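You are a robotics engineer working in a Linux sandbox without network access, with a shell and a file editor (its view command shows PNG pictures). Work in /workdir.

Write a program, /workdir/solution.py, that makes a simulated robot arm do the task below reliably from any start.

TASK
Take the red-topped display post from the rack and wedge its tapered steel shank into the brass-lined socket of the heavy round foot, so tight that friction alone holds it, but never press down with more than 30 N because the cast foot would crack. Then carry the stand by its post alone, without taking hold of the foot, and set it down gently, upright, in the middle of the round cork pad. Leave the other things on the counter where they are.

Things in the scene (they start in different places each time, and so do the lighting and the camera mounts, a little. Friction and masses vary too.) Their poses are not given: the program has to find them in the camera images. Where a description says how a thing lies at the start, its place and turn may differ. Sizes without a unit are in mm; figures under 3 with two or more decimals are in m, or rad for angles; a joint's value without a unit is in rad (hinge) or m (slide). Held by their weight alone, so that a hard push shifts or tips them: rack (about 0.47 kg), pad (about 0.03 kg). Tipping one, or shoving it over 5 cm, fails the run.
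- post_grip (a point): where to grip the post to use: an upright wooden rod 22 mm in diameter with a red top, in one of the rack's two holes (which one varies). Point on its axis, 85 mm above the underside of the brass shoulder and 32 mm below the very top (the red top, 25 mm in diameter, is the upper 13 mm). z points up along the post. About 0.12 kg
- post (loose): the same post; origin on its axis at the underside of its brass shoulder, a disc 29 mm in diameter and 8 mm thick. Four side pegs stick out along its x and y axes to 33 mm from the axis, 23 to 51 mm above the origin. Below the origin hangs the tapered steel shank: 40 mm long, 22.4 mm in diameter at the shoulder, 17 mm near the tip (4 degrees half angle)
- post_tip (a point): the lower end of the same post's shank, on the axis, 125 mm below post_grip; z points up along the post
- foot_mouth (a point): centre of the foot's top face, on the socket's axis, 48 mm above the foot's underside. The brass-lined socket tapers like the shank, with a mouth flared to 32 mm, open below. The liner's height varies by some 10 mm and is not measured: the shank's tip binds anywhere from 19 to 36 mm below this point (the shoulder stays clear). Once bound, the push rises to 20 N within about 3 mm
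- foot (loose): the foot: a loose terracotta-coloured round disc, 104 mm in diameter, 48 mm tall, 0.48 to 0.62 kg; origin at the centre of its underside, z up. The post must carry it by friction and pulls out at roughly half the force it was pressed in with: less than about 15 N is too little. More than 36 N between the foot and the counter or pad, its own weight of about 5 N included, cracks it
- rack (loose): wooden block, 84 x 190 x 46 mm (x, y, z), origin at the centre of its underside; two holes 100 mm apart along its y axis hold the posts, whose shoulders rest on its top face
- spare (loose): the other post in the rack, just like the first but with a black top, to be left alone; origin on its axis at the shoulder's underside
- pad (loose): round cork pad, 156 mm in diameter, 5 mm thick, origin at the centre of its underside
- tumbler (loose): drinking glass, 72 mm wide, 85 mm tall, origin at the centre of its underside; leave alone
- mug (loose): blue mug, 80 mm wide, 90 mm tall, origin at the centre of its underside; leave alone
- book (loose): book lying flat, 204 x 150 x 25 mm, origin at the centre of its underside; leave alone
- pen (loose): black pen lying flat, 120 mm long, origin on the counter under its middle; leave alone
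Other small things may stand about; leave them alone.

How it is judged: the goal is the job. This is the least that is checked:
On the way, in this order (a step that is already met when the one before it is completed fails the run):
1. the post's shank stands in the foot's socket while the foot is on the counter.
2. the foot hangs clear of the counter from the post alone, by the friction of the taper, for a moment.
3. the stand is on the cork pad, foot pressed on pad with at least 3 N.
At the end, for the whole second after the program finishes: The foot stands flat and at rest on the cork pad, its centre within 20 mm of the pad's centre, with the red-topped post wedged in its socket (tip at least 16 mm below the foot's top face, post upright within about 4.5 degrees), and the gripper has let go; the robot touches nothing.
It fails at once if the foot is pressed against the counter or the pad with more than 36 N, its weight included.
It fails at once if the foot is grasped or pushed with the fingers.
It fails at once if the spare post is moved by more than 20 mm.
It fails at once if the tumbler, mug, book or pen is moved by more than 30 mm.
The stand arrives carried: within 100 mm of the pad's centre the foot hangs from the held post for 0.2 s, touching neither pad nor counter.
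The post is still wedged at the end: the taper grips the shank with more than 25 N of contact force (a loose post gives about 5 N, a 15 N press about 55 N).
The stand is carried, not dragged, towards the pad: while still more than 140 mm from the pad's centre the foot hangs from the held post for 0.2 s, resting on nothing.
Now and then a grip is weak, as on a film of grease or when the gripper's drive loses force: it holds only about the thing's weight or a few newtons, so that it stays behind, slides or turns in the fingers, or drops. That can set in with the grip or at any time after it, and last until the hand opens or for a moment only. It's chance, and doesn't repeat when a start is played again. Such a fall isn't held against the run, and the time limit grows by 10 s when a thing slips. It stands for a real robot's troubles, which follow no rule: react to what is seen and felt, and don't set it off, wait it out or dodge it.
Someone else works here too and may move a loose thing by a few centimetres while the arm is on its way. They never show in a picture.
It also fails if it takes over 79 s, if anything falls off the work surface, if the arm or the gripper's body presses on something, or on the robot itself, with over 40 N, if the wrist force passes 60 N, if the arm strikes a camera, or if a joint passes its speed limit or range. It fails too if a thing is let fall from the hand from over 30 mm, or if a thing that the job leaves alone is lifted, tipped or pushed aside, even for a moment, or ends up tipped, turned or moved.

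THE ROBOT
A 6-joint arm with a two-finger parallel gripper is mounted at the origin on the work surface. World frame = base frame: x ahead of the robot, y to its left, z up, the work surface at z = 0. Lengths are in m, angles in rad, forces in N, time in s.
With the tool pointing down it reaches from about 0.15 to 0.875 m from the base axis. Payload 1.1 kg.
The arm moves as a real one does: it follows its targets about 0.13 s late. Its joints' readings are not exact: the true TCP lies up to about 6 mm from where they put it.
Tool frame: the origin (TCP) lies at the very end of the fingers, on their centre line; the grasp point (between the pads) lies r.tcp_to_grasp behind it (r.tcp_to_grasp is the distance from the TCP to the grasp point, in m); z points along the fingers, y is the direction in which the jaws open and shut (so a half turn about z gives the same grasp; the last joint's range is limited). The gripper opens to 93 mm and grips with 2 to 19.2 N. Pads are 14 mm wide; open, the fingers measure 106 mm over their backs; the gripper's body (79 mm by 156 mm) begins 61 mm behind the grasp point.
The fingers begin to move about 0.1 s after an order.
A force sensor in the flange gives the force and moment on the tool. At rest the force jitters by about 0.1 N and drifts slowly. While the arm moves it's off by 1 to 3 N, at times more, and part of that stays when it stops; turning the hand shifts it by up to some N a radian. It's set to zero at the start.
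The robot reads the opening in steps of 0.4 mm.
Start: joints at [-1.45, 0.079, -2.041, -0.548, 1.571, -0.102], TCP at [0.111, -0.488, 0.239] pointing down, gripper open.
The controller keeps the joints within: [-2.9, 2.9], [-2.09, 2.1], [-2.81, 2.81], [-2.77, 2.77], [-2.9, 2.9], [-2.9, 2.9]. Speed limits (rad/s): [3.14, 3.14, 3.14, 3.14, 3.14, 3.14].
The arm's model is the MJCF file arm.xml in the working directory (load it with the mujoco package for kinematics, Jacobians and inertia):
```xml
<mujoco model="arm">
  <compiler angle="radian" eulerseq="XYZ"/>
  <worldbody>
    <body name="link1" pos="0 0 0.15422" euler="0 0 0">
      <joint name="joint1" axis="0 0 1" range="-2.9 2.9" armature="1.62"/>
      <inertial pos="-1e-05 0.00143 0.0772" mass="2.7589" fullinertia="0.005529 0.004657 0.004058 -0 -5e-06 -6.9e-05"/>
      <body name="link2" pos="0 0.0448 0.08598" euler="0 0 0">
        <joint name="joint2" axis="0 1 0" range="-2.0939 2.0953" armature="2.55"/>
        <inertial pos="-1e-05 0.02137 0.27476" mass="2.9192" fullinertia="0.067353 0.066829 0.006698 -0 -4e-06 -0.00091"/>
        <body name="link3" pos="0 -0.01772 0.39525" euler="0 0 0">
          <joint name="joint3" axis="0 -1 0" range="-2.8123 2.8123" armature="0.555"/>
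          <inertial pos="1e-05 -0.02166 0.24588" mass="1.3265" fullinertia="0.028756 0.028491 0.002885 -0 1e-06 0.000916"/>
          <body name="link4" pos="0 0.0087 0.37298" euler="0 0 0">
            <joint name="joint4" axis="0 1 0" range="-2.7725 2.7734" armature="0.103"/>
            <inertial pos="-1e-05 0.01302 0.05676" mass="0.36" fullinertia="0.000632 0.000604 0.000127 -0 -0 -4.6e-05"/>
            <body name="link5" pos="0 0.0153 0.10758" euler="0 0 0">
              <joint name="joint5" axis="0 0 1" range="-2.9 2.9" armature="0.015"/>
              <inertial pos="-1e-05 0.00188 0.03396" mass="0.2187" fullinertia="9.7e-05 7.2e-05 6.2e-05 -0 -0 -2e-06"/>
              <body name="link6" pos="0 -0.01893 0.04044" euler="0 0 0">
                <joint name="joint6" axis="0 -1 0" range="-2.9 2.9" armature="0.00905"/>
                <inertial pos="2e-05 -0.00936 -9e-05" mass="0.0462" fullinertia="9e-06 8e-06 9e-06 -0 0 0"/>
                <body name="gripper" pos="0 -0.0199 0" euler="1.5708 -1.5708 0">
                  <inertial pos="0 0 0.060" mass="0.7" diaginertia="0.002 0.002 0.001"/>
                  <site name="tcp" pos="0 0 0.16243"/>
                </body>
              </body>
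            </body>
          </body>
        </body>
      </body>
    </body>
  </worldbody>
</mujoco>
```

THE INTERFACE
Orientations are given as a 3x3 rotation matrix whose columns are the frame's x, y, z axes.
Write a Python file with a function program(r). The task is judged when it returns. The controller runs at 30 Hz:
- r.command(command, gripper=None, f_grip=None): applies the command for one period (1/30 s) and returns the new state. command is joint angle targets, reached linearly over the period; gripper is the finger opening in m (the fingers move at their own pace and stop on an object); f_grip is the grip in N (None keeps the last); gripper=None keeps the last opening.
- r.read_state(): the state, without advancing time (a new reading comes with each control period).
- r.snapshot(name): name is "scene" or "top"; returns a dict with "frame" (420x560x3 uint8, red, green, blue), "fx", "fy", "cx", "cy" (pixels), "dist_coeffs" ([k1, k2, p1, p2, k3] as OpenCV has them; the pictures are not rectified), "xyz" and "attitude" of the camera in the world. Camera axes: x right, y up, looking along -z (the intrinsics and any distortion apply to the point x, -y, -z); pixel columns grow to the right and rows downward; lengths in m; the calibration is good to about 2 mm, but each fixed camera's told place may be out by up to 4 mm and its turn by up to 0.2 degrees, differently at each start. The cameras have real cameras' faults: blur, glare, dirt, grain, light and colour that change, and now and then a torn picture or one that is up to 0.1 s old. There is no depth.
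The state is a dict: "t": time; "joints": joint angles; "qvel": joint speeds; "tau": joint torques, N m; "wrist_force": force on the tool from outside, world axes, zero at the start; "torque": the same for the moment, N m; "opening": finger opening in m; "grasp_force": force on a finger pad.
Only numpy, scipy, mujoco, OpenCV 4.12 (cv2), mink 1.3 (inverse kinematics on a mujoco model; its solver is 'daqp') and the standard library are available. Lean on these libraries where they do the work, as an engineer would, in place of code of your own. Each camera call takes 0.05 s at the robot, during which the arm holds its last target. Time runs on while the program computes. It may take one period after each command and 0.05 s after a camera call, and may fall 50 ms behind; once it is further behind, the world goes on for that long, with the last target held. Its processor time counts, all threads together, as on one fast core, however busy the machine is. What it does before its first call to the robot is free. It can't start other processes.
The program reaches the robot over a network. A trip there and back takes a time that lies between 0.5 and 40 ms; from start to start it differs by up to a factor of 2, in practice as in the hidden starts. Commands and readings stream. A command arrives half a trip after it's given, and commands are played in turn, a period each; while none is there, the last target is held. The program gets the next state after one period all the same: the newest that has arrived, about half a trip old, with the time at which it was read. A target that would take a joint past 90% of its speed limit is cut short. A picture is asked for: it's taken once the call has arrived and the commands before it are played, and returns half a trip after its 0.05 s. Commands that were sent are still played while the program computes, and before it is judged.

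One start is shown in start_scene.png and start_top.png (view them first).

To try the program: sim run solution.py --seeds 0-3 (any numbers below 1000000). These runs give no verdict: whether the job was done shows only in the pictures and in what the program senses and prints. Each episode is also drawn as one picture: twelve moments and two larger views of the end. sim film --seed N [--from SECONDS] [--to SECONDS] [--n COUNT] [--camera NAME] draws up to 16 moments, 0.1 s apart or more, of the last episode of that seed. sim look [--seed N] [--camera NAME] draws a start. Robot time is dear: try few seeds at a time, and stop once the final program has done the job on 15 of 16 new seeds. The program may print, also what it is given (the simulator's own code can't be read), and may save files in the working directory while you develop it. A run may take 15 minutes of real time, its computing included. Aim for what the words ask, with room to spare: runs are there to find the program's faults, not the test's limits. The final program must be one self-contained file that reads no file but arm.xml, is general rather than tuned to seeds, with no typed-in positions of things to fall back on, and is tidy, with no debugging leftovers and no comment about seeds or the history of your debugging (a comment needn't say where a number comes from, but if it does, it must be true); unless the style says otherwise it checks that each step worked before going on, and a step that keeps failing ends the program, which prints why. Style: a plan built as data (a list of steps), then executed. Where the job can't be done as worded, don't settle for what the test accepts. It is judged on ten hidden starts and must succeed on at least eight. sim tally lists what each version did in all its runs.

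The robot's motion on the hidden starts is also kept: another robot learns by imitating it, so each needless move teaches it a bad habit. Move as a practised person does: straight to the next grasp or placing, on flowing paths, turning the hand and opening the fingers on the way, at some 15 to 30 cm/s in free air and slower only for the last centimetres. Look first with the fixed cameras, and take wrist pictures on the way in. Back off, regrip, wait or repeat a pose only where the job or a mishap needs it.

View /workdir/start_scene.png

View /workdir/start_top.png

```bash
cd /workdir; ls -la; cat arm.xml | head -5; sim --help; sim run --help; sim look --help; sim film --help; nproc; python -c "import matplotlib; print(1)"
```

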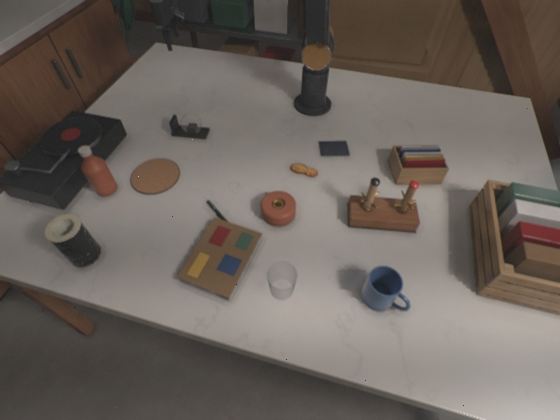

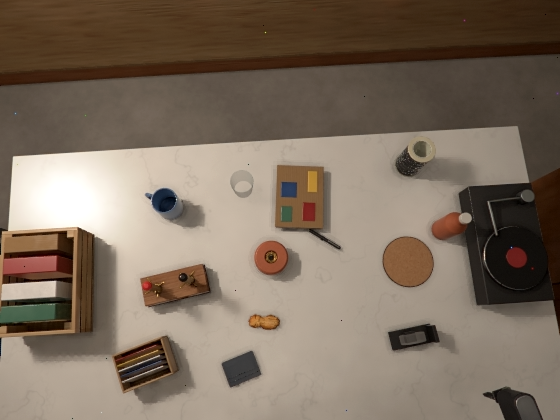

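```text
total 508
drwxr-xr-x  3 agent agent   4096 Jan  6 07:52 .
drwxr-xr-x 23 root  root    4096 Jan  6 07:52 ..
-rw-r--r--  1 agent agent   2072 Jan  1  1970 arm.xml
drwxr-xr-x  2 agent agent   4096 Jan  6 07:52 pics
-rw-r--r--  1 agent agent 257941 Jan  1  1970 start_scene.png
-rw-r--r--  1 agent agent 242453 Jan  1  1970 start_top.png
<mujoco model="arm">
  <compiler angle="radian" eulerseq="XYZ"/>
  <worldbody>
    <body name="link1" pos="0 0 0.15422" euler="0 0 0">
      <joint name="joint1" axis="0 0 1" range="-2.9 2.9" armature="1.62"/>
usage: sim [-h] {run,look,film,tally} ...

positional arguments:
  {run,look,film,tally}

options:
  -h, --help            show this help message and exit
usage: sim run [-h] [--seeds SEEDS] [--film] program

positional arguments:
  program

options:
  -h, --help     show this help message and exit
  --seeds SEEDS
  --film
usage: sim look [-h] [--seed SEED] [--camera CAMERA]

options:
  -h, --help       show this help message and exit
  --seed SEED
  --camera CAMERA
usage: sim film [-h] [--seed SEED] [--from START] [--to STOP] [--n N]
                [--camera CAMERA]

options:
  -h, --help       show this help message and exit
  --seed SEED
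  --from START
  --to STOP
  --n N
  --camera CAMERA
4
Traceback (most recent call last):
  File "<string>", line 1, in <module>
    import matplotlib; print(1)
    ^^^^^^^^^^^^^^^^^
ModuleNotFoundError: No module named 'matplotlib'
```

```bash
cd /workdir; mkdir -p data; cat > grab.py <<'E'
import numpy as np, pickle, time, os
def program(r):
    out=[]
    for i in range(4):
        for n in ("scene","top"):
            out.append((n,r.snapshot(n)))
    k=len(os.listdir('data'))
    pickle.dump(out,open(f'data/g{k}_{int(time.time()*1000)%100000}.pkl','wb'))
    for n,s in out[:2]:
        print(n,{k:v for k,v in s.items() if k!='frame'})
    print(r.read_state(), r.tcp_to_grasp, [a for a in dir(r) if a[0]!='_'])
E
sim run grab.py --seeds 0-3; ls data pics; sim look --seed 5; ls pics
```

```text
seed 0: ran (1.96 s)
  peaks (forces smoothed over 0.04 s; joint_speed as a share of its limit): {'wrist_N': 0.01, 'joint_speed': 0.0}
  printed:
    scene {'fx': 342.39625, 'fy': 341.89750000000004, 'cx': 277.02375, 'cy': 207.42624999999998, 'dist_coeffs': array([-0.05383,  0.0624 ,  0.00013,  0.00065, -0.02057]), 'xyz': array([1.14657594, 0.13970758, 0.81584636]), 'attitude': array([[-0.22614785, -0.77113437,  0.59515454],
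           [ 0.97407782, -0.18243519,  0.13375276],
           [ 0.00543578,  0.60997474,  0.79240222]])}
    top {'fx': 412.7375, 'fy': 412.7375, 'cx': 267.425, 'cy': 230.41249999999997, 'dist_coeffs': array([-0.0166,  0.    ,  0.    ,  0.    ,  0.    ]), 'xyz': array([0.37591397, 0.02022193, 1.29508136]), 'attitude': array([[ 0.01229226,  0.98137571, -0.19170448],
           [-0.99992379,  0.01228384, -0.00123241],
           [ 0.00114541,  0.19170502,  0.98145192]])}
    {'t': 0.6417, 'joints': array([-1.45031365,  0.07926276, -2.04170305, -0.54763708,  1.57080264,
           -0.10229722]), 'qvel': array([-0.00225056,  0.00154801,  0.00080415, -0.00087716,  0.00011658,
           -0.00014337]), 'tau': array([ 1.64525774e-03, -9.95922236e+00,  8.47287636e+00, -1.65213331e+00,
           -1.54791136e-03, -2.47730392e-03]), 'wrist_force': array([-0.0851565 , -0.03084305,  0.10716932]), 'torque': array([ 0.00303257,  0.00791522, -0.0021586 ]), 'grasp_force': 0.0, 'opening': 0.09305999999999999} 0.0115 ['MotionError', 'command', 'read_state', 'snapshot', 'tcp_to_grasp']
seed 1: ran (2.02 s)
  peaks (forces smoothed over 0.04 s; joint_speed as a share of its limit): {'wrist_N': 0.01, 'joint_speed': 0.0}
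  printed:
    scene {'fx': 342.39625, 'fy': 341.89750000000004, 'cx': 277.02375, 'cy': 207.42624999999998, 'dist_coeffs': array([-0.05383,  0.0624 ,  0.00013,  0.00065, -0.02057]), 'xyz': array([1.12986155, 0.15987145, 0.81819983]), 'attitude': array([[-0.25814456, -0.78806408,  0.55885275],
           [ 0.96602813, -0.20319589,  0.15969059],
           [-0.01228983,  0.58109073,  0.81374598]])}
    top {'fx': 412.7375, 'fy': 412.7375, 'cx': 267.425, 'cy': 230.41249999999997, 'dist_coeffs': array([-0.0166,  0.    ,  0.    ,  0.    ,  0.    ]), 'xyz': array([0.37774708, 0.04014293, 1.27855706]), 'attitude': array([[ 0.01400232,  0.98028821, -0.19707601],
           [-0.99953735,  0.01904486,  0.02371472],
           [ 0.02700055,  0.19665277,  0.98010135]])}
    {'t': 0.7, 'joints': array([-1.45031723,  0.0792614 , -2.0416964 , -0.54761833,  1.57078785,
           -0.10229862]), 'qvel': array([ 2.81398979e-03,  9.16524104e-05, -1.56994256e-03, -9.59350054e-05,
           -1.52252159e-04,  3.09578486e-03]), 'tau': array([ 6.95769153e-04, -9.95866114e+00,  8.48020086e+00, -1.65584145e+00,
            4.00243335e-03,  5.97938753e-04]), 'wrist_force': array([-0.0057536 ,  0.23040558,  0.0136564 ]), 'torque': array([-0.00047728, -0.00112937,  0.00734756]), 'grasp_force': 0.0, 'opening': 0.09305999999999999} 0.0115 ['MotionError', 'command', 'read_state', 'snapshot', 'tcp_to_grasp']
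seed 2: ran (1.99 s)
  peaks (forces smoothed over 0.04 s; joint_speed as a share of its limit): {'wrist_N': 0.01, 'joint_speed': 0.0}
  printed:
    scene {'fx': 342.39625, 'fy': 341.89750000000004, 'cx': 277.02375, 'cy': 207.42624999999998, 'dist_coeffs': array([-0.05383,  0.0624 ,  0.00013,  0.00065, -0.02057]), 'xyz': array([1.11973792, 0.16433416, 0.81235531]), 'attitude': array([[-0.26334947, -0.77161036,  0.5790203 ],
           [ 0.96462955, -0.2179022 ,  0.14835246],
           [ 0.01169951,  0.59760863,  0.80170259]])}
    top {'fx': 412.7375, 'fy': 412.7375, 'cx': 267.425, 'cy': 230.41249999999997, 'dist_coeffs': array([-0.0166,  0.    ,  0.    ,  0.    ,  0.    ]), 'xyz': array([0.37381274, 0.01244072, 1.27756868]), 'attitude': array([[ 0.00261401,  0.98155151, -0.19118001],
           [-0.99958453, -0.002923  , -0.02867457],
           [-0.02870438,  0.19117553,  0.98113606]])}
    {'t': 0.675, 'joints': array([-1.4503173 ,  0.07924151, -2.04170369, -0.54759651,  1.57076568,
           -0.10230061]), 'qvel': array([ 0.00096175,  0.00307651,  0.00138712, -0.00043533, -0.00182193,
           -0.00163188]), 'tau': array([ 9.02989999e-03, -9.96572048e+00,  8.48050662e+00, -1.65671976e+00,
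           -4.85266006e-03, -4.49406247e-03]), 'wrist_force': array([ 0.00436723,  0.08288768, -0.0765988 ]), 'torque': array([ 0.00503669, -0.00700687,  0.00351622]), 'grasp_force': 0.0, 'opening': 0.09305999999999999} 0.0115 ['MotionError', 'command', 'read_state', 'snapshot', 'tcp_to_grasp']
seed 3: ran (1.95 s)
  peaks (forces smoothed over 0.04 s; joint_speed as a share of its limit): {'wrist_N': 0.01, 'joint_speed': 0.0}
  printed:
    scene {'fx': 342.39625, 'fy': 341.89750000000004, 'cx': 277.02375, 'cy': 207.42624999999998, 'dist_coeffs': array([-0.05383,  0.0624 ,  0.00013,  0.00065, -0.02057]), 'xyz': array([1.13609439, 0.16367237, 0.8128918 ]), 'attitude': array([[-0.27841209, -0.75874036,  0.58889708],
           [ 0.96045757, -0.21813586,  0.17302602],
           [-0.00282226,  0.6137832 ,  0.78946958]])}
    top {'fx': 412.7375, 'fy': 412.7375, 'cx': 267.425, 'cy': 230.41249999999997, 'dist_coeffs': array([-0.0166,  0.    ,  0.    ,  0.    ,  0.    ]), 'xyz': array([0.40295061, 0.00880104, 1.31090056]), 'attitude': array([[ 0.01470383,  0.98808789, -0.15318658],
           [-0.99988144,  0.01382957, -0.00677115],
           [-0.00457199,  0.15326798,  0.98817409]])}
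    {'t': 0.6333, 'joints': array([-1.45030235,  0.07925113, -2.04167181, -0.54761532,  1.57079564,
           -0.10228549]), 'qvel': array([ 0.0008512 , -0.00138188,  0.00100299,  0.00057882, -0.00103575,
            0.00124454]), 'tau': array([ 1.21731466e-03, -9.95750373e+00,  8.47104176e+00, -1.65728468e+00,
           -2.03145772e-03, -3.84940922e-03]), 'wrist_force': array([-0.20426342, -0.04145855,  0.1323163 ]), 'torque': array([-0.0024827 ,  0.00867523,  0.00174215]), 'grasp_force': 0.0, 'opening': 0.09305999999999999} 0.0115 ['MotionError', 'command', 'read_state', 'snapshot', 'tcp_to_grasp']
4 run
data:
g0_26201.pkl
g1_26368.pkl
g2_26369.pkl
g3_27805.pkl

pics:
picture: /workdir/pics/look_1.png
look_1.png
```

View /workdir/pics/look_1.png

```bash
cd /workdir; cat > show.py <<'E'
import pickle,glob,cv2,numpy as np
rows=[]
for f in sorted(glob.glob('data/g*.pkl')):
    d=pickle.load(open(f,'rb'))
    rows.append(np.hstack([d[0][1]['frame'],d[1][1]['frame']]))
cv2.imwrite('v.png',np.vstack(rows)[:,:,::-1])
E
python show.py
```

View /workdir/v.png

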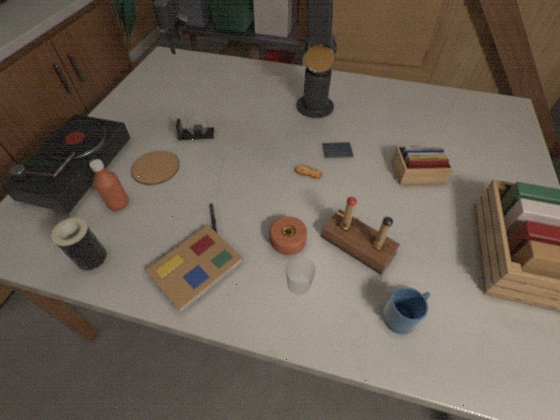

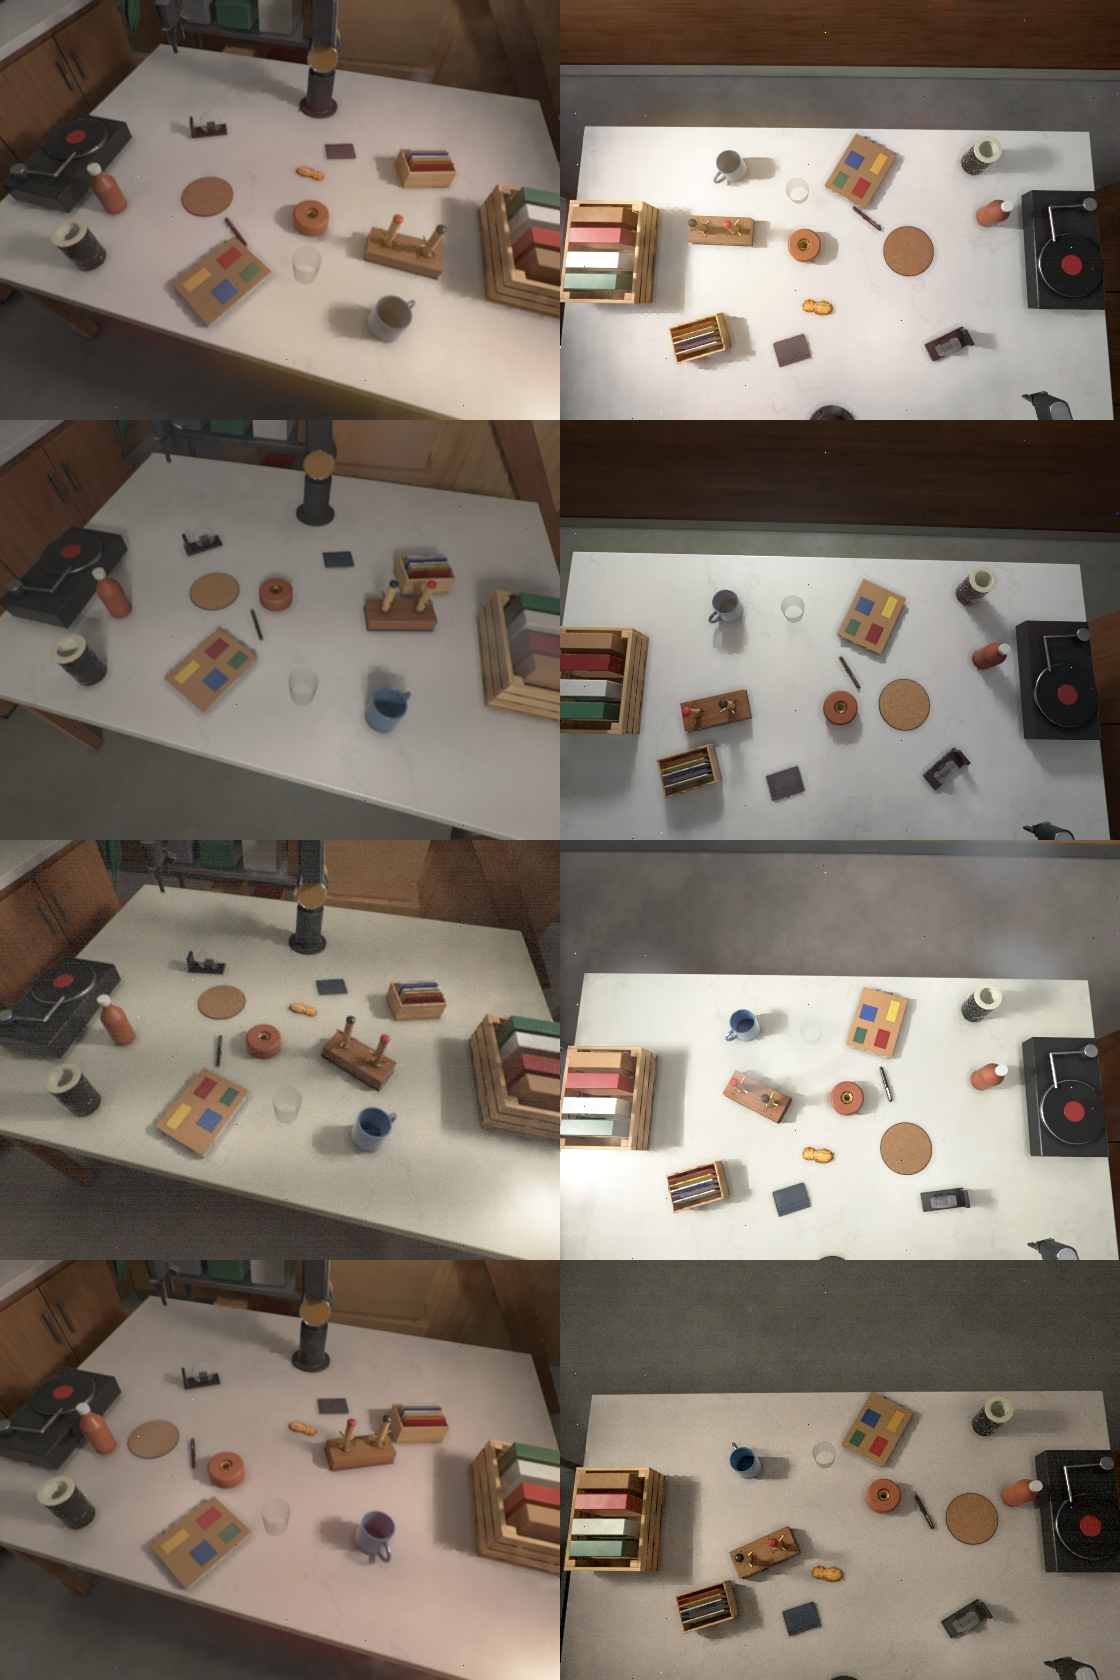

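```bash
cd /workdir; cat > show.py <<'E'
import pickle,glob,cv2,numpy as np
def proj(s,P):
    P=np.asarray(P,float).reshape(-1,3)
    c=(P-s['xyz'])@s['attitude']*[1,-1,-1]
    K=np.array([[s['fx'],0,s['cx']],[0,s['fy'],s['cy']],[0,0,1]])
    return cv2.projectPoints(c,np.zeros(3),np.zeros(3),K,s['dist_coeffs'])[0].reshape(-1,2)
rows=[]
for f in sorted(glob.glob('data/g*.pkl')):
    d=pickle.load(open(f,'rb'))
    row=[]
    for i in (0,1):
        s=d[i][1]; u,v=proj(s,[0.48,0.13,0.05])[0].astype(int)
        row.append(cv2.resize(s['frame'][v-50:v+50,u-110:u+110],None,fx=4,fy=4,interpolation=cv2.INTER_CUBIC))
    rows.append(np.hstack(row))
cv2.imwrite('v.png',np.vstack(rows)[:,:,::-1])
E
python show.py; sim look --seed 0 --camera xx
```

View /workdir/v.png

```text
refused: cameras: scene, top
```

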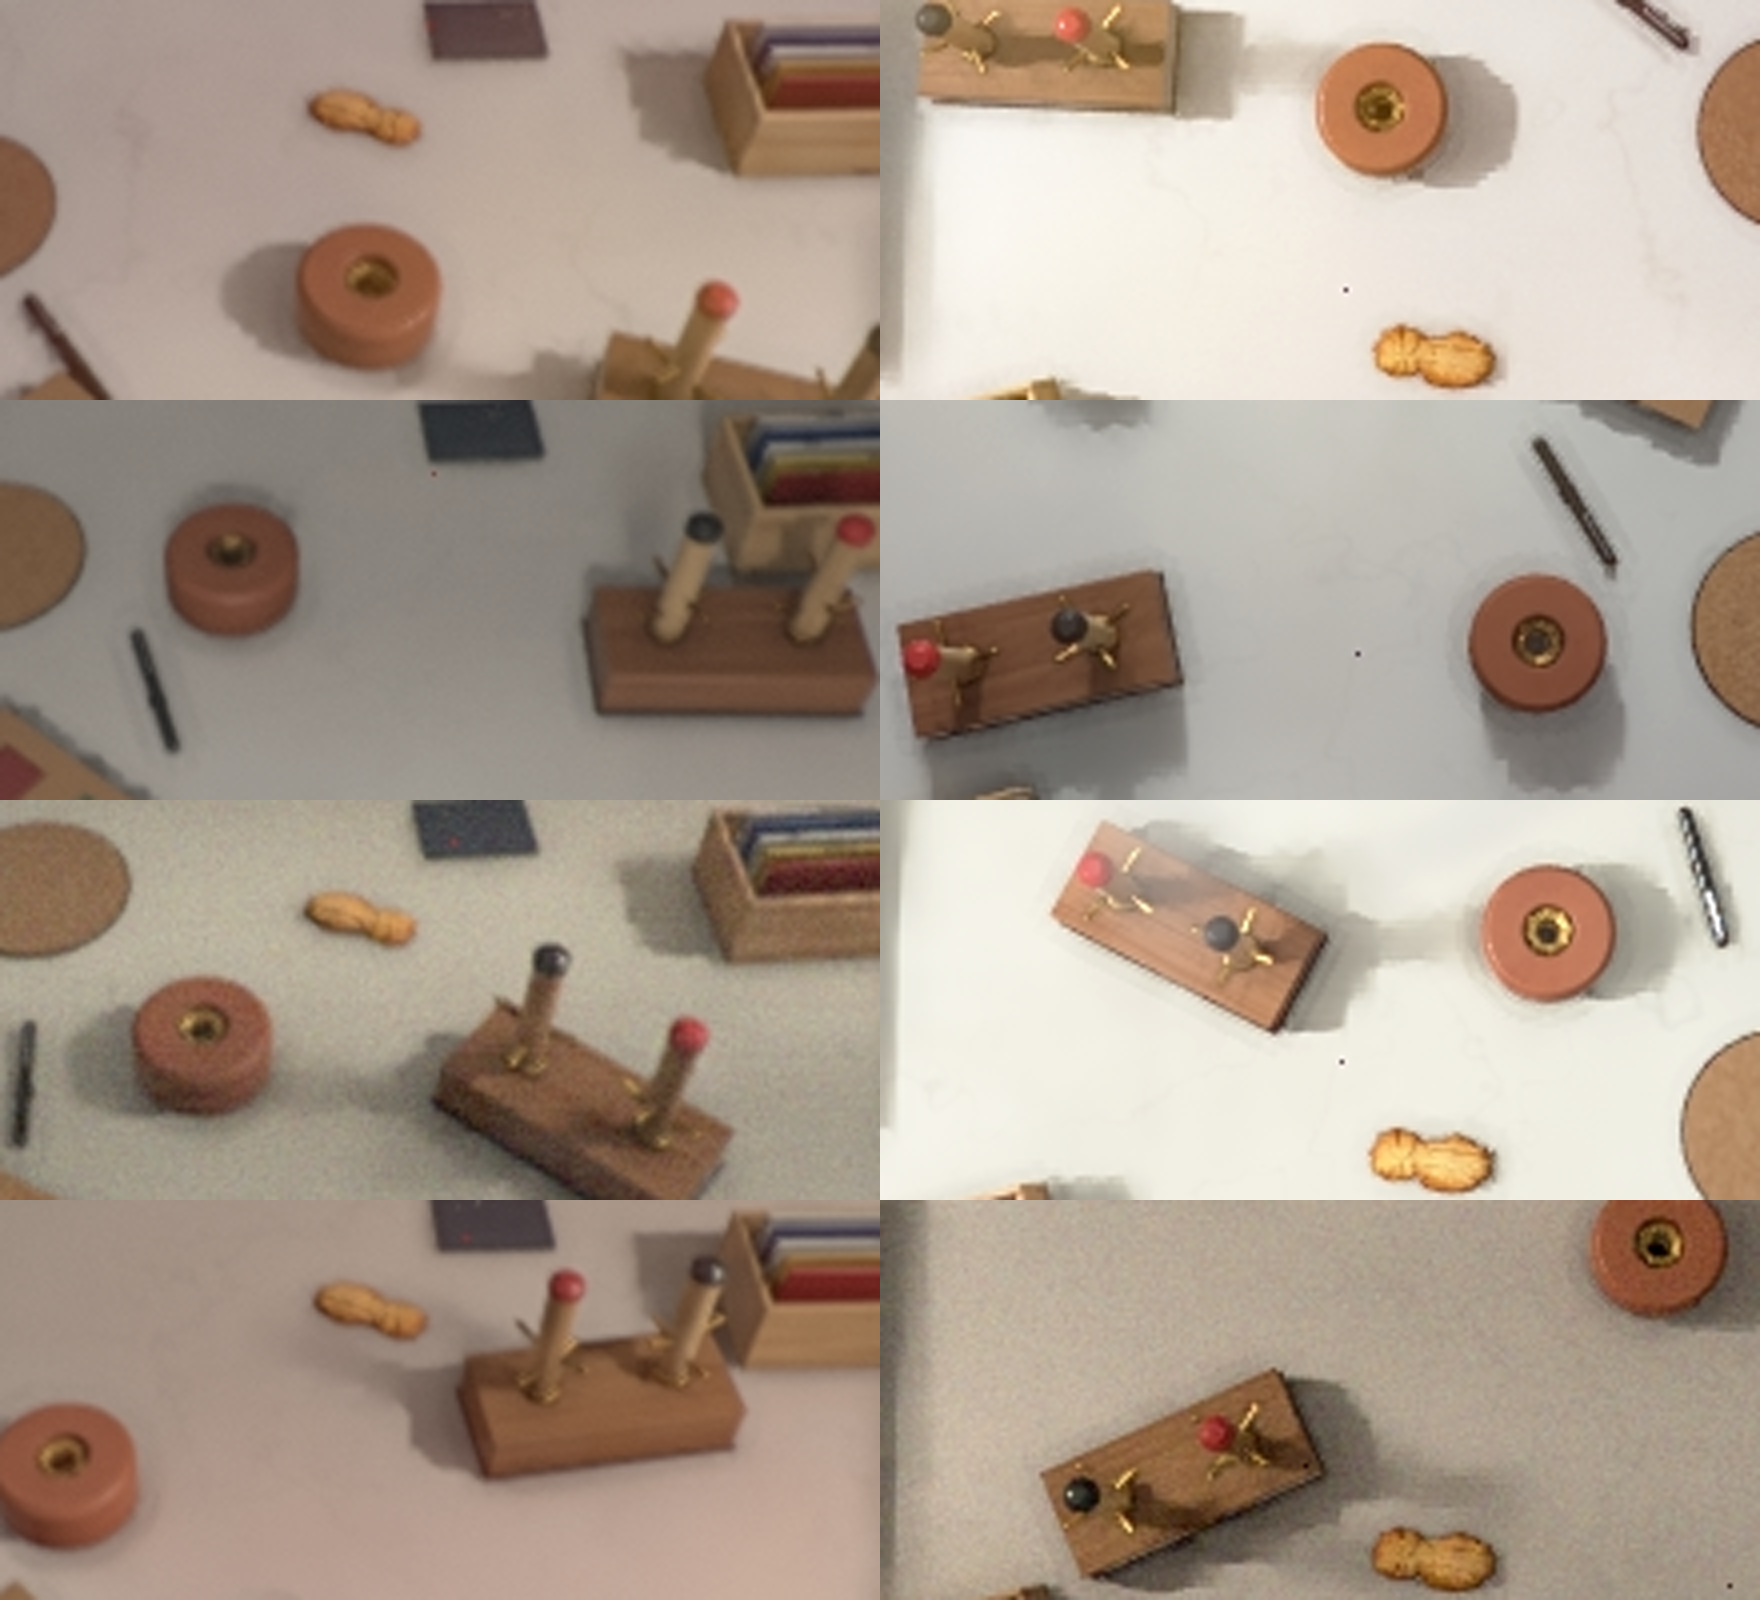

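```bash
cd /workdir; cat > vis.py <<'E'
import cv2
import numpy as np
from scipy.optimize import least_squares

FOOT_R, FOOT_H = 0.052, 0.048
PAD_R, PAD_H = 0.078, 0.005
RACK_H = 0.046
POST_TOP, CAP_R, CAP_H = 0.117, 0.0125, 0.013
AREA = (0.15, 0.85, -0.60, 0.60)

class View:
    def __init__(self, shot):
        self.xyz = np.asarray(shot["xyz"], float)
        self.axes = np.asarray(shot["attitude"], float) * [1, -1, -1]
        self.f = np.array([shot["fx"], shot["fy"]])
        self.c = np.array([shot["cx"], shot["cy"]])
        self.dist = np.asarray(shot["dist_coeffs"], float)
        rgb = cv2.GaussianBlur(shot["frame"].astype(np.float32), (0, 0), 0.7)
        self.rgb = rgb
        counter = self.sample(rgb, grid(AREA, 0.02, 0.0)).reshape(-1, 3)
        white = np.median(counter[counter.sum(1) > np.percentile(counter.sum(1), 35)], axis=0)
        self.rgb = rgb / white.astype(np.float32)
        r, g, b = cv2.split(self.rgb)
        self.warm = (r - b) / (r + b + 0.1)
        self.red = (r - g - 1.5*np.abs(g - b)) / (r + g + 0.1)
        self.terra = (r-g)/(r+g+0.1)

    def project(self, pts):
        p = (np.asarray(pts, float) - self.xyz) @ self.axes
        x, y = p[..., 0] / p[..., 2], p[..., 1] / p[..., 2]
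        k1, k2, p1, p2, k3 = self.dist
        s = x * x + y * y
        k = 1 + s * (k1 + s * (k2 + s * k3))
        return np.stack([x * k + 2 * p1 * x * y + p2 * (s + 2 * x * x),
                         y * k + 2 * p2 * x * y + p1 * (s + 2 * y * y)], -1) * self.f + self.c

    def sample(self, img, pts):
        return cv2.remap(img, self.project(pts).astype(np.float32), None, cv2.INTER_LINEAR, borderMode=cv2.BORDER_REPLICATE)

def grid(area, step, z):
    x, y = np.meshgrid(np.arange(area[0], area[1], step), np.arange(area[2], area[3], step), indexing="ij")
    return np.stack([x, y, np.full_like(x, z)], -1)
E
cat > show.py <<'E'
import pickle,glob,cv2,numpy as np
from vis import *
rows=[]
for f in sorted(glob.glob('data/g*.pkl')):
    d=pickle.load(open(f,'rb'))
    row=[]
    for i in (0,1):
        v=View(d[i][1])
        for im in (v.warm,v.red):
            row.append(np.clip(v.sample(im,grid(AREA,0.003,0.03))*400+60,0,255))
    rows.append(np.hstack(row))
cv2.imwrite('v.png',np.vstack(rows))
import mujoco
m=mujoco.MjModel.from_xml_path('arm.xml');d=mujoco.MjData(m);d.qpos[:]=[-1.45, 0.079, -2.041, -0.548, 1.571, -0.102];mujoco.mj_forward(m,d);print(d.site_xpos,d.site_xmat.reshape(3,3))
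E
python show.py
```

View /workdir/v.png

```text
[[ 0.11065094 -0.48731694  0.23808064]] [[ 2.20954026e-01 -9.75284222e-01  6.07255376e-05]
 [-9.75283515e-01 -2.20953790e-01  1.22025651e-03]
 [-1.17667938e-03 -3.28845204e-04 -9.99999254e-01]]
[ WARN:0@1.539] global loadsave.cpp:1063 imwrite_ Unsupported depth image for selected encoder is fallbacked to CV_8U.
```

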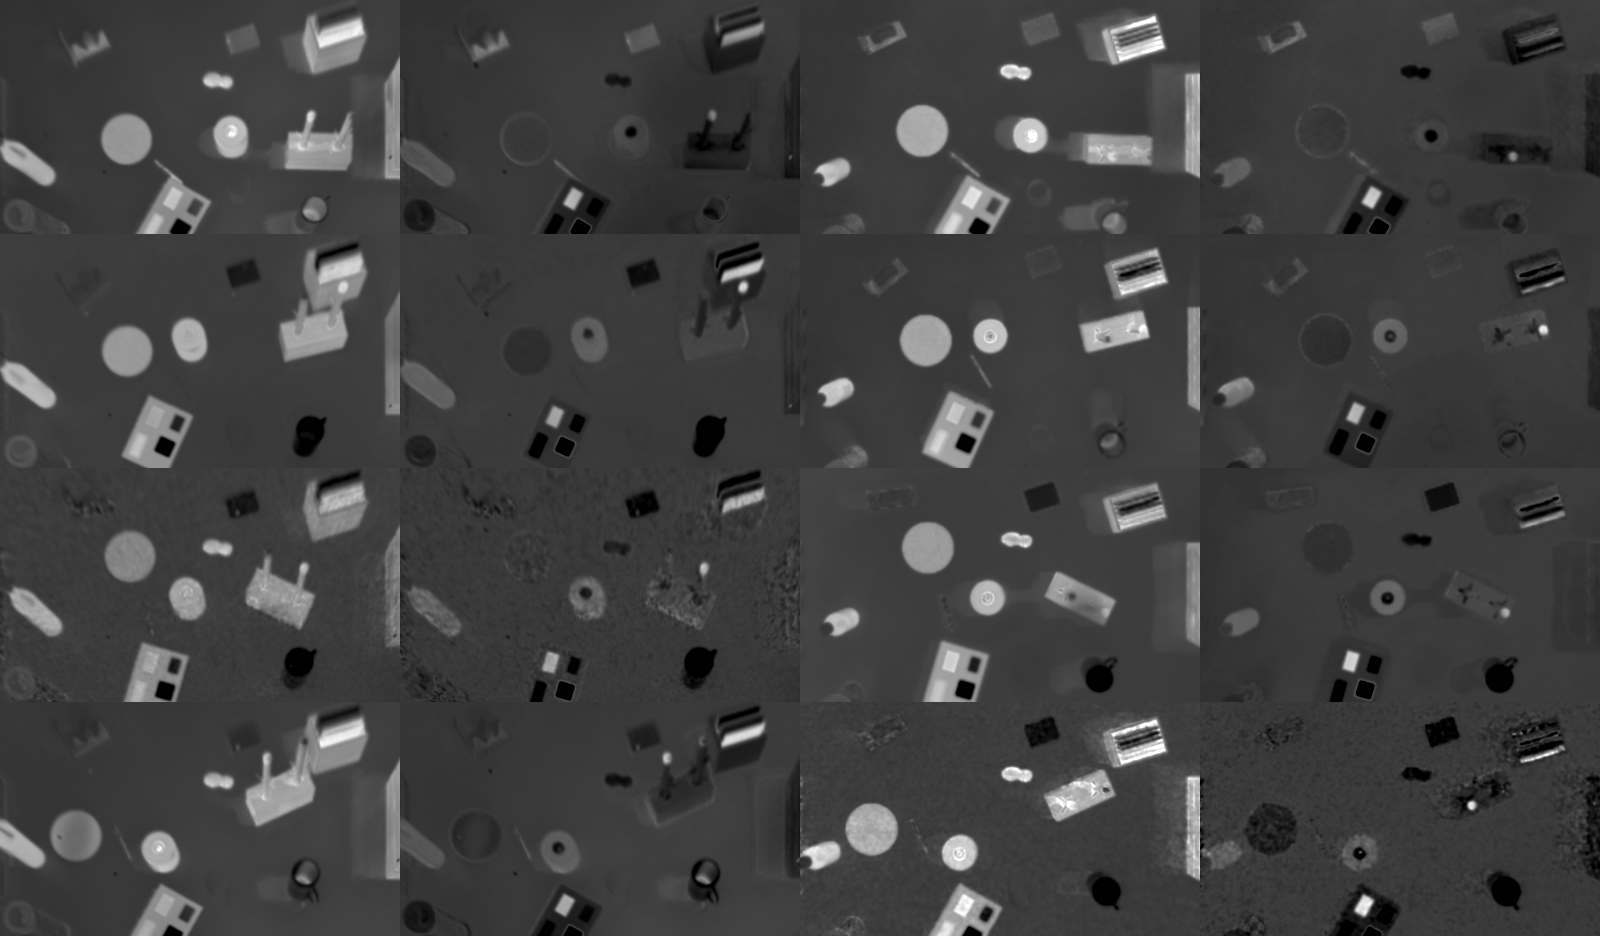

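```bash
cd /workdir; cat >> vis.py <<'E'

def outline(view, xy, radius, z0, z1, n=48):
    """Points on the silhouette of an upright cylinder and their outward directions."""
    a = np.linspace(0, 2 * np.pi, n, endpoint=False)
    out = np.stack([np.cos(a), np.sin(a), 0 * a], -1)
    eye = view.xyz[:2] - xy
    z = np.where(out[:, :2] @ eye > radius, z0, z1)
    return np.column_stack([xy + radius * out[:, :2], z]), out

def fit_round(view, xy, radius, z0, z1):
    xy = np.array(xy, float)
    img = view.rgb[..., 0] - view.rgb[..., 2]
    for reach in (0.014, 0.007):
        pts, out = outline(view, xy, radius, z0, z1)
        s = np.arange(-reach - 0.003, reach + 0.00301, 0.0005)
        prof = view.sample(img, pts[:, None] + s[None, :, None] * out[:, None])
        prof = cv2.GaussianBlur(prof, (0, 0), 2, sigmaY=0.5)
        drop = prof[:, :-12] - prof[:, 12:]
        edge = s[6:-6][drop.argmax(1)]
        ok = drop.max(1) > 0.03
        A = np.column_stack([out[:, :2], np.ones(len(out))])
        fit = least_squares(lambda p: np.append((A @ p - edge)[ok], p[2]), np.zeros(3), loss="cauchy", f_scale=0.001)
        xy += fit.x[:2]
    good = ok & (np.abs(A @ fit.x - edge) < 0.002)
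    return xy, good.mean(), fit.x[2]

def spot_map(view, img, area, step, z, radius):
    flat = view.sample(img, grid(area, step, z))
    n = int(radius / step * 1.25 + 3)
    d = np.hypot(*np.mgrid[-n:n + 1, -n:n + 1]) * step
    inner, ring = d < radius, (d > radius + step) & (d <= n * step)
    rim = inner & (d > 0.6*radius) if radius>0.02 else inner
    return cv2.filter2D(flat, -1, (rim / rim.sum() - ring / ring.sum()).astype(np.float32))

def peaks(score, area, step, count, apart):
    score = score.copy()
    for _ in range(count):
        i, j = np.unravel_index(score.argmax(), score.shape)
        yield np.array([area[0] + i * step, area[2] + j * step]), score[i, j]
        cv2.circle(score, (int(j), int(i)), int(apart / step), -9, -1)

def fit_cap(view, xyz):
    xyz=np.array(xyz,float)
    for _ in range(3):
        g = grid((xyz[0]-0.024,xyz[0]+0.0241,xyz[1]-0.024,xyz[1]+0.0241),0.001,xyz[2])
        rgb=view.sample(view.rgb,g)
        f=rgb[...,0]-2*rgb[...,1]+rgb[...,2]
        d=np.linalg.norm(g-xyz,axis=-1)
        top=np.percentile(f[d<0.012],85); bg=np.percentile(f[d>0.019],70)
        w=np.clip((f-bg)/(top-bg+1e-6)-0.35,0,0.4)*(d<0.02)
        xyz=(g*w[...,None]).sum((0,1))/w.sum()
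    return xyz[:2],top-bg
E
cat > show.py <<'E'
import pickle,glob,cv2,numpy as np,time
from vis import *
np.set_printoptions(precision=1,suppress=True)
for f in sorted(glob.glob('data/g*.pkl')):
    d=pickle.load(open(f,'rb'))
    print(f)
    for k in (0,2,4):
      vs=[View(d[k+i][1]) for i in (0,1)]
      for nm,R,H in (('foot',FOOT_R,FOOT_H),('pad',PAD_R,PAD_H)):
        sc=np.minimum(*[spot_map(v,np.clip(v.warm,0,0.25),AREA,0.004,H,R) for v in vs])
        for xy,s in peaks(sc,AREA,0.004,3 if k==0 else 1,0.05):
            r=[fit_round(v,xy,R,0,H) for v in vs]
            print(nm,'%.2f'%s,[(x[0]*1000,round(float(x[1]),2),round(float(x[2]*1000),1)) for x in r],(r[0][0]-r[1][0])*1000)
      sc=np.minimum(*[cv2.dilate(spot_map(v,v.red,AREA,0.003,0.158,CAP_R),np.ones((3,3))) for v in vs])
      for xy,s in peaks(sc,AREA,0.003,3 if k==0 else 1,0.03):
            r=[fit_cap(v,[*xy,0.158]) for v in vs]
            print('cap','%.2f'%s,[(x[0]*1000,round(float(x[1]),2)) for x in r],(r[0][0]-r[1][0])*1000)
E
python show.py
```

```text
data/g0_26201.pkl
foot 0.17 [(array([557.5,  92.5]), 1.0, -4.3), (array([554.8,  90.5]), 1.0, -2.1)] [2.7 2. ]
foot 0.10 [(array([602. , 405.8]), 0.46, -6.0), (array([595.2, 401.1]), 0.4, -5.2)] [6.8 4.7]
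foot 0.10 [(array([595.2, 307.5]), 0.42, -5.8), (array([597.3, 301.1]), 0.48, -5.6)] [-2.1  6.4]
pad 0.21 [(array([ 546.3, -235.2]), 1.0, -0.7), (array([ 544.3, -239.5]), 1.0, 1.0)] [2.1 4.3]
pad 0.10 [(array([275.4, 402.7]), 0.17, 0.9), (array([258.2, 392.8]), 0.1, -0.3)] [17.2  9.9]
pad 0.09 [(array([541.4,  73.7]), 0.5, -6.4), (array([567.2,  60.9]), 0.15, 0.8)] [-25.8  12.9]
cap 0.13 [(array([599.2, 307.7]), 0.37), (array([596.9, 305.2]), 0.36)] [2.3 2.5]
cap 0.10 [(array([805.7, -40.3]), 0.18), (array([810.1, -22.2]), -0.05)] [ -4.4 -18.1]
cap 0.09 [(array([813.6, -44.7]), 0.22), (array([793.7, -55.3]), 0.04)] [19.8 10.6]
foot 0.17 [(array([557.6,  92.6]), 0.98, -4.3), (array([554.8,  90.4]), 1.0, -2.1)] [2.7 2.2]
pad 0.20 [(array([ 546.3, -235.3]), 1.0, -0.6), (array([ 544.2, -239.5]), 1.0, 1.0)] [2.1 4.2]
cap 0.13 [(array([599.2, 307.8]), 0.38), (array([596.9, 305.2]), 0.36)] [2.3 2.6]
foot 0.17 [(array([557.5,  92.6]), 0.98, -4.4), (array([554.8,  90.5]), 1.0, -2.1)] [2.7 2.2]
pad 0.20 [(array([ 546.4, -235.3]), 1.0, -0.7), (array([ 544.3, -239.5]), 1.0, 0.9)] [2.1 4.3]
cap 0.13 [(array([599.3, 307.6]), 0.37), (array([597. , 305.2]), 0.36)] [2.3 2.3]
data/g1_26368.pkl
foot 0.16 [(array([463.5, -33.1]), 0.98, -5.1), (array([455.3, -29.6]), 1.0, -1.9)] [ 8.2 -3.5]
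foot 0.10 [(array([ 605.3, -475.4]), 0.21, -0.0), (array([ 635. , -464.4]), 0.08, -0.3)] [-29.6 -11. ]
foot 0.10 [(array([ 697.9, -138.5]), 0.4, -5.4), (array([ 694.4, -132.3]), 0.25, 1.2)] [ 3.4 -6.2]
pad 0.21 [(array([ 478. , -232.6]), 1.0, -1.6), (array([ 470. , -229.5]), 1.0, -0.0)] [ 8.  -3.1]
pad 0.10 [(array([262.7, 426.2]), 0.5, -5.6), (array([266.5, 433.5]), 0.38, -5.8)] [-3.8 -7.3]
pad 0.09 [(array([ 766.9, -149.8]), 0.27, 0.5), (array([ 775.8, -141.9]), 0.31, -0.3)] [-8.8 -7.9]
cap 0.27 [(array([441.4, 384.9]), 0.54), (array([431. , 389.4]), 0.48)] [10.3 -4.5]
cap 0.09 [(array([768.6, -88.8]), 0.14), (array([ 775.2, -103.2]), -0.03)] [-6.5 14.3]
cap 0.07 [(array([762.4, -86.1]), 0.19), (array([738.2, -90.5]), 0.03)] [24.2  4.5]
foot 0.16 [(array([463.5, -33. ]), 0.94, -5.1), (array([455.2, -29.6]), 1.0, -1.9)] [ 8.4 -3.4]
pad 0.20 [(array([ 478. , -232.7]), 1.0, -1.6), (array([ 470. , -229.5]), 1.0, -0.0)] [ 8.  -3.2]
cap 0.27 [(array([441.4, 385. ]), 0.55), (array([431. , 389.4]), 0.47)] [10.4 -4.5]
foot 0.16 [(array([463.4, -33. ]), 0.96, -5.1), (array([455.2, -29.6]), 1.0, -1.9)] [ 8.2 -3.4]
pad 0.21 [(array([ 478. , -232.7]), 1.0, -1.6), (array([ 470. , -229.5]), 1.0, -0.1)] [ 8.  -3.2]
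cap 0.27 [(array([441.4, 384.9]), 0.54), (array([431. , 389.4]), 0.47)] [10.4 -4.5]
data/g2_26369.pkl
foot 0.17 [(array([538.2, -39.1]), 0.83, -4.6), (array([537.8, -37.3]), 1.0, -2.2)] [ 0.4 -1.8]
foot 0.11 [(array([514.8, 199.3]), 0.31, -1.4), (array([519.6, 196.2]), 0.5, -5.7)] [-4.7  3.1]
foot 0.11 [(array([ 740.7, -138.3]), 0.27, -3.1), (array([ 737.4, -144.3]), 0.29, 0.1)] [3.3 6. ]
pad 0.16 [(array([ 388.4, -223.2]), 1.0, -0.8), (array([ 387.9, -222.3]), 1.0, 0.7)] [ 0.5 -0.9]
pad 0.10 [(array([265.9, 403.8]), 0.21, 0.6), (array([260.2, 396.9]), 0.29, -3.7)] [5.7 6.9]
pad 0.08 [(array([522., -54.]), 0.48, -6.4), (array([543.1, -33.8]), 0.0, 0.0)] [-21.1 -20.2]
cap 0.18 [(array([561.7, 284.8]), 0.53), (array([561.3, 286.4]), 0.37)] [ 0.5 -1.6]
cap 0.13 [(array([ 797.7, -100.9]), 0.16), (array([ 807. , -105.9]), -0.06)] [-9.3  5. ]
cap 0.07 [(array([789.1, 290. ]), 0.03), (array([756.7, 280.7]), 0.01)] [32.4  9.4]
foot 0.18 [(array([538. , -38.9]), 0.79, -4.5), (array([537.8, -37.3]), 1.0, -2.2)] [ 0.3 -1.6]
pad 0.16 [(array([ 388.3, -223.4]), 1.0, -1.1), (array([ 387.9, -222.3]), 1.0, 0.7)] [ 0.5 -1.2]
cap 0.19 [(array([562.1, 285. ]), 0.5), (array([561.3, 286.3]), 0.37)] [ 0.8 -1.3]
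foot 0.18 [(array([538.5, -38.7]), 0.85, -4.5), (array([537.8, -37.3]), 1.0, -2.1)] [ 0.7 -1.4]
pad 0.16 [(array([ 388.3, -223.3]), 0.96, -0.8), (array([ 387.9, -222.3]), 1.0, 0.7)] [ 0.4 -1. ]
cap 0.19 [(array([561.7, 284.9]), 0.56), (array([561.3, 286.4]), 0.37)] [ 0.5 -1.5]
data/g3_27805.pkl
foot 0.19 [(array([ 596.8, -119.6]), 0.88, -4.4), (array([ 601.3, -121.3]), 1.0, -2.4)] [-4.5  1.7]
foot 0.12 [(array([414.5, 608. ]), 0.17, 3.7), (array([417.8, 600. ]), 0.31, -3.6)] [-3.3  8. ]
foot 0.11 [(array([615.5, 600.2]), 0.23, -0.7), (array([635.7, 614.9]), 0.33, 2.8)] [-20.2 -14.7]
pad 0.14 [(array([ 530.1, -392. ]), 1.0, -0.5), (array([ 533.7, -394.8]), 1.0, 1.0)] [-3.6  2.7]
pad 0.10 [(array([419.6, 210.2]), 0.27, -5.0), (array([430.7, 217.1]), 0.17, -1.1)] [-11.1  -6.9]
pad 0.10 [(array([253.4, 428.3]), 0.48, -5.5), (array([246.2, 413.7]), 0.4, 4.9)] [ 7.2 14.6]
cap 0.21 [(array([447.1, 194.6]), 0.44), (array([450.4, 194.4]), 0.53)] [-3.3  0.2]
cap 0.16 [(array([813.5, -60.4]), 0.2), (array([817.5, -40.7]), -0.02)] [ -4.  -19.7]
cap 0.12 [(array([822.7, -65.5]), 0.24), (array([808.2, -77.3]), 0.05)] [14.6 11.8]
foot 0.19 [(array([ 596.9, -119.7]), 0.9, -4.4), (array([ 601.4, -121.3]), 1.0, -2.3)] [-4.5  1.6]
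pad 0.14 [(array([ 530. , -392.1]), 1.0, -0.6), (array([ 533.9, -394.6]), 1.0, 1.0)] [-3.9  2.5]
cap 0.21 [(array([447.1, 194.5]), 0.44), (array([450.2, 194.2]), 0.53)] [-3.1  0.3]
foot 0.19 [(array([ 596.8, -119.8]), 0.88, -4.4), (array([ 601.2, -121.2]), 1.0, -2.5)] [-4.4  1.5]
pad 0.14 [(array([ 530. , -392.1]), 1.0, -0.5), (array([ 533.9, -394.7]), 1.0, 0.9)] [-3.9  2.6]
cap 0.21 [(array([447.1, 194.5]), 0.45), (array([450. , 194.3]), 0.51)] [-2.9  0.2]
```

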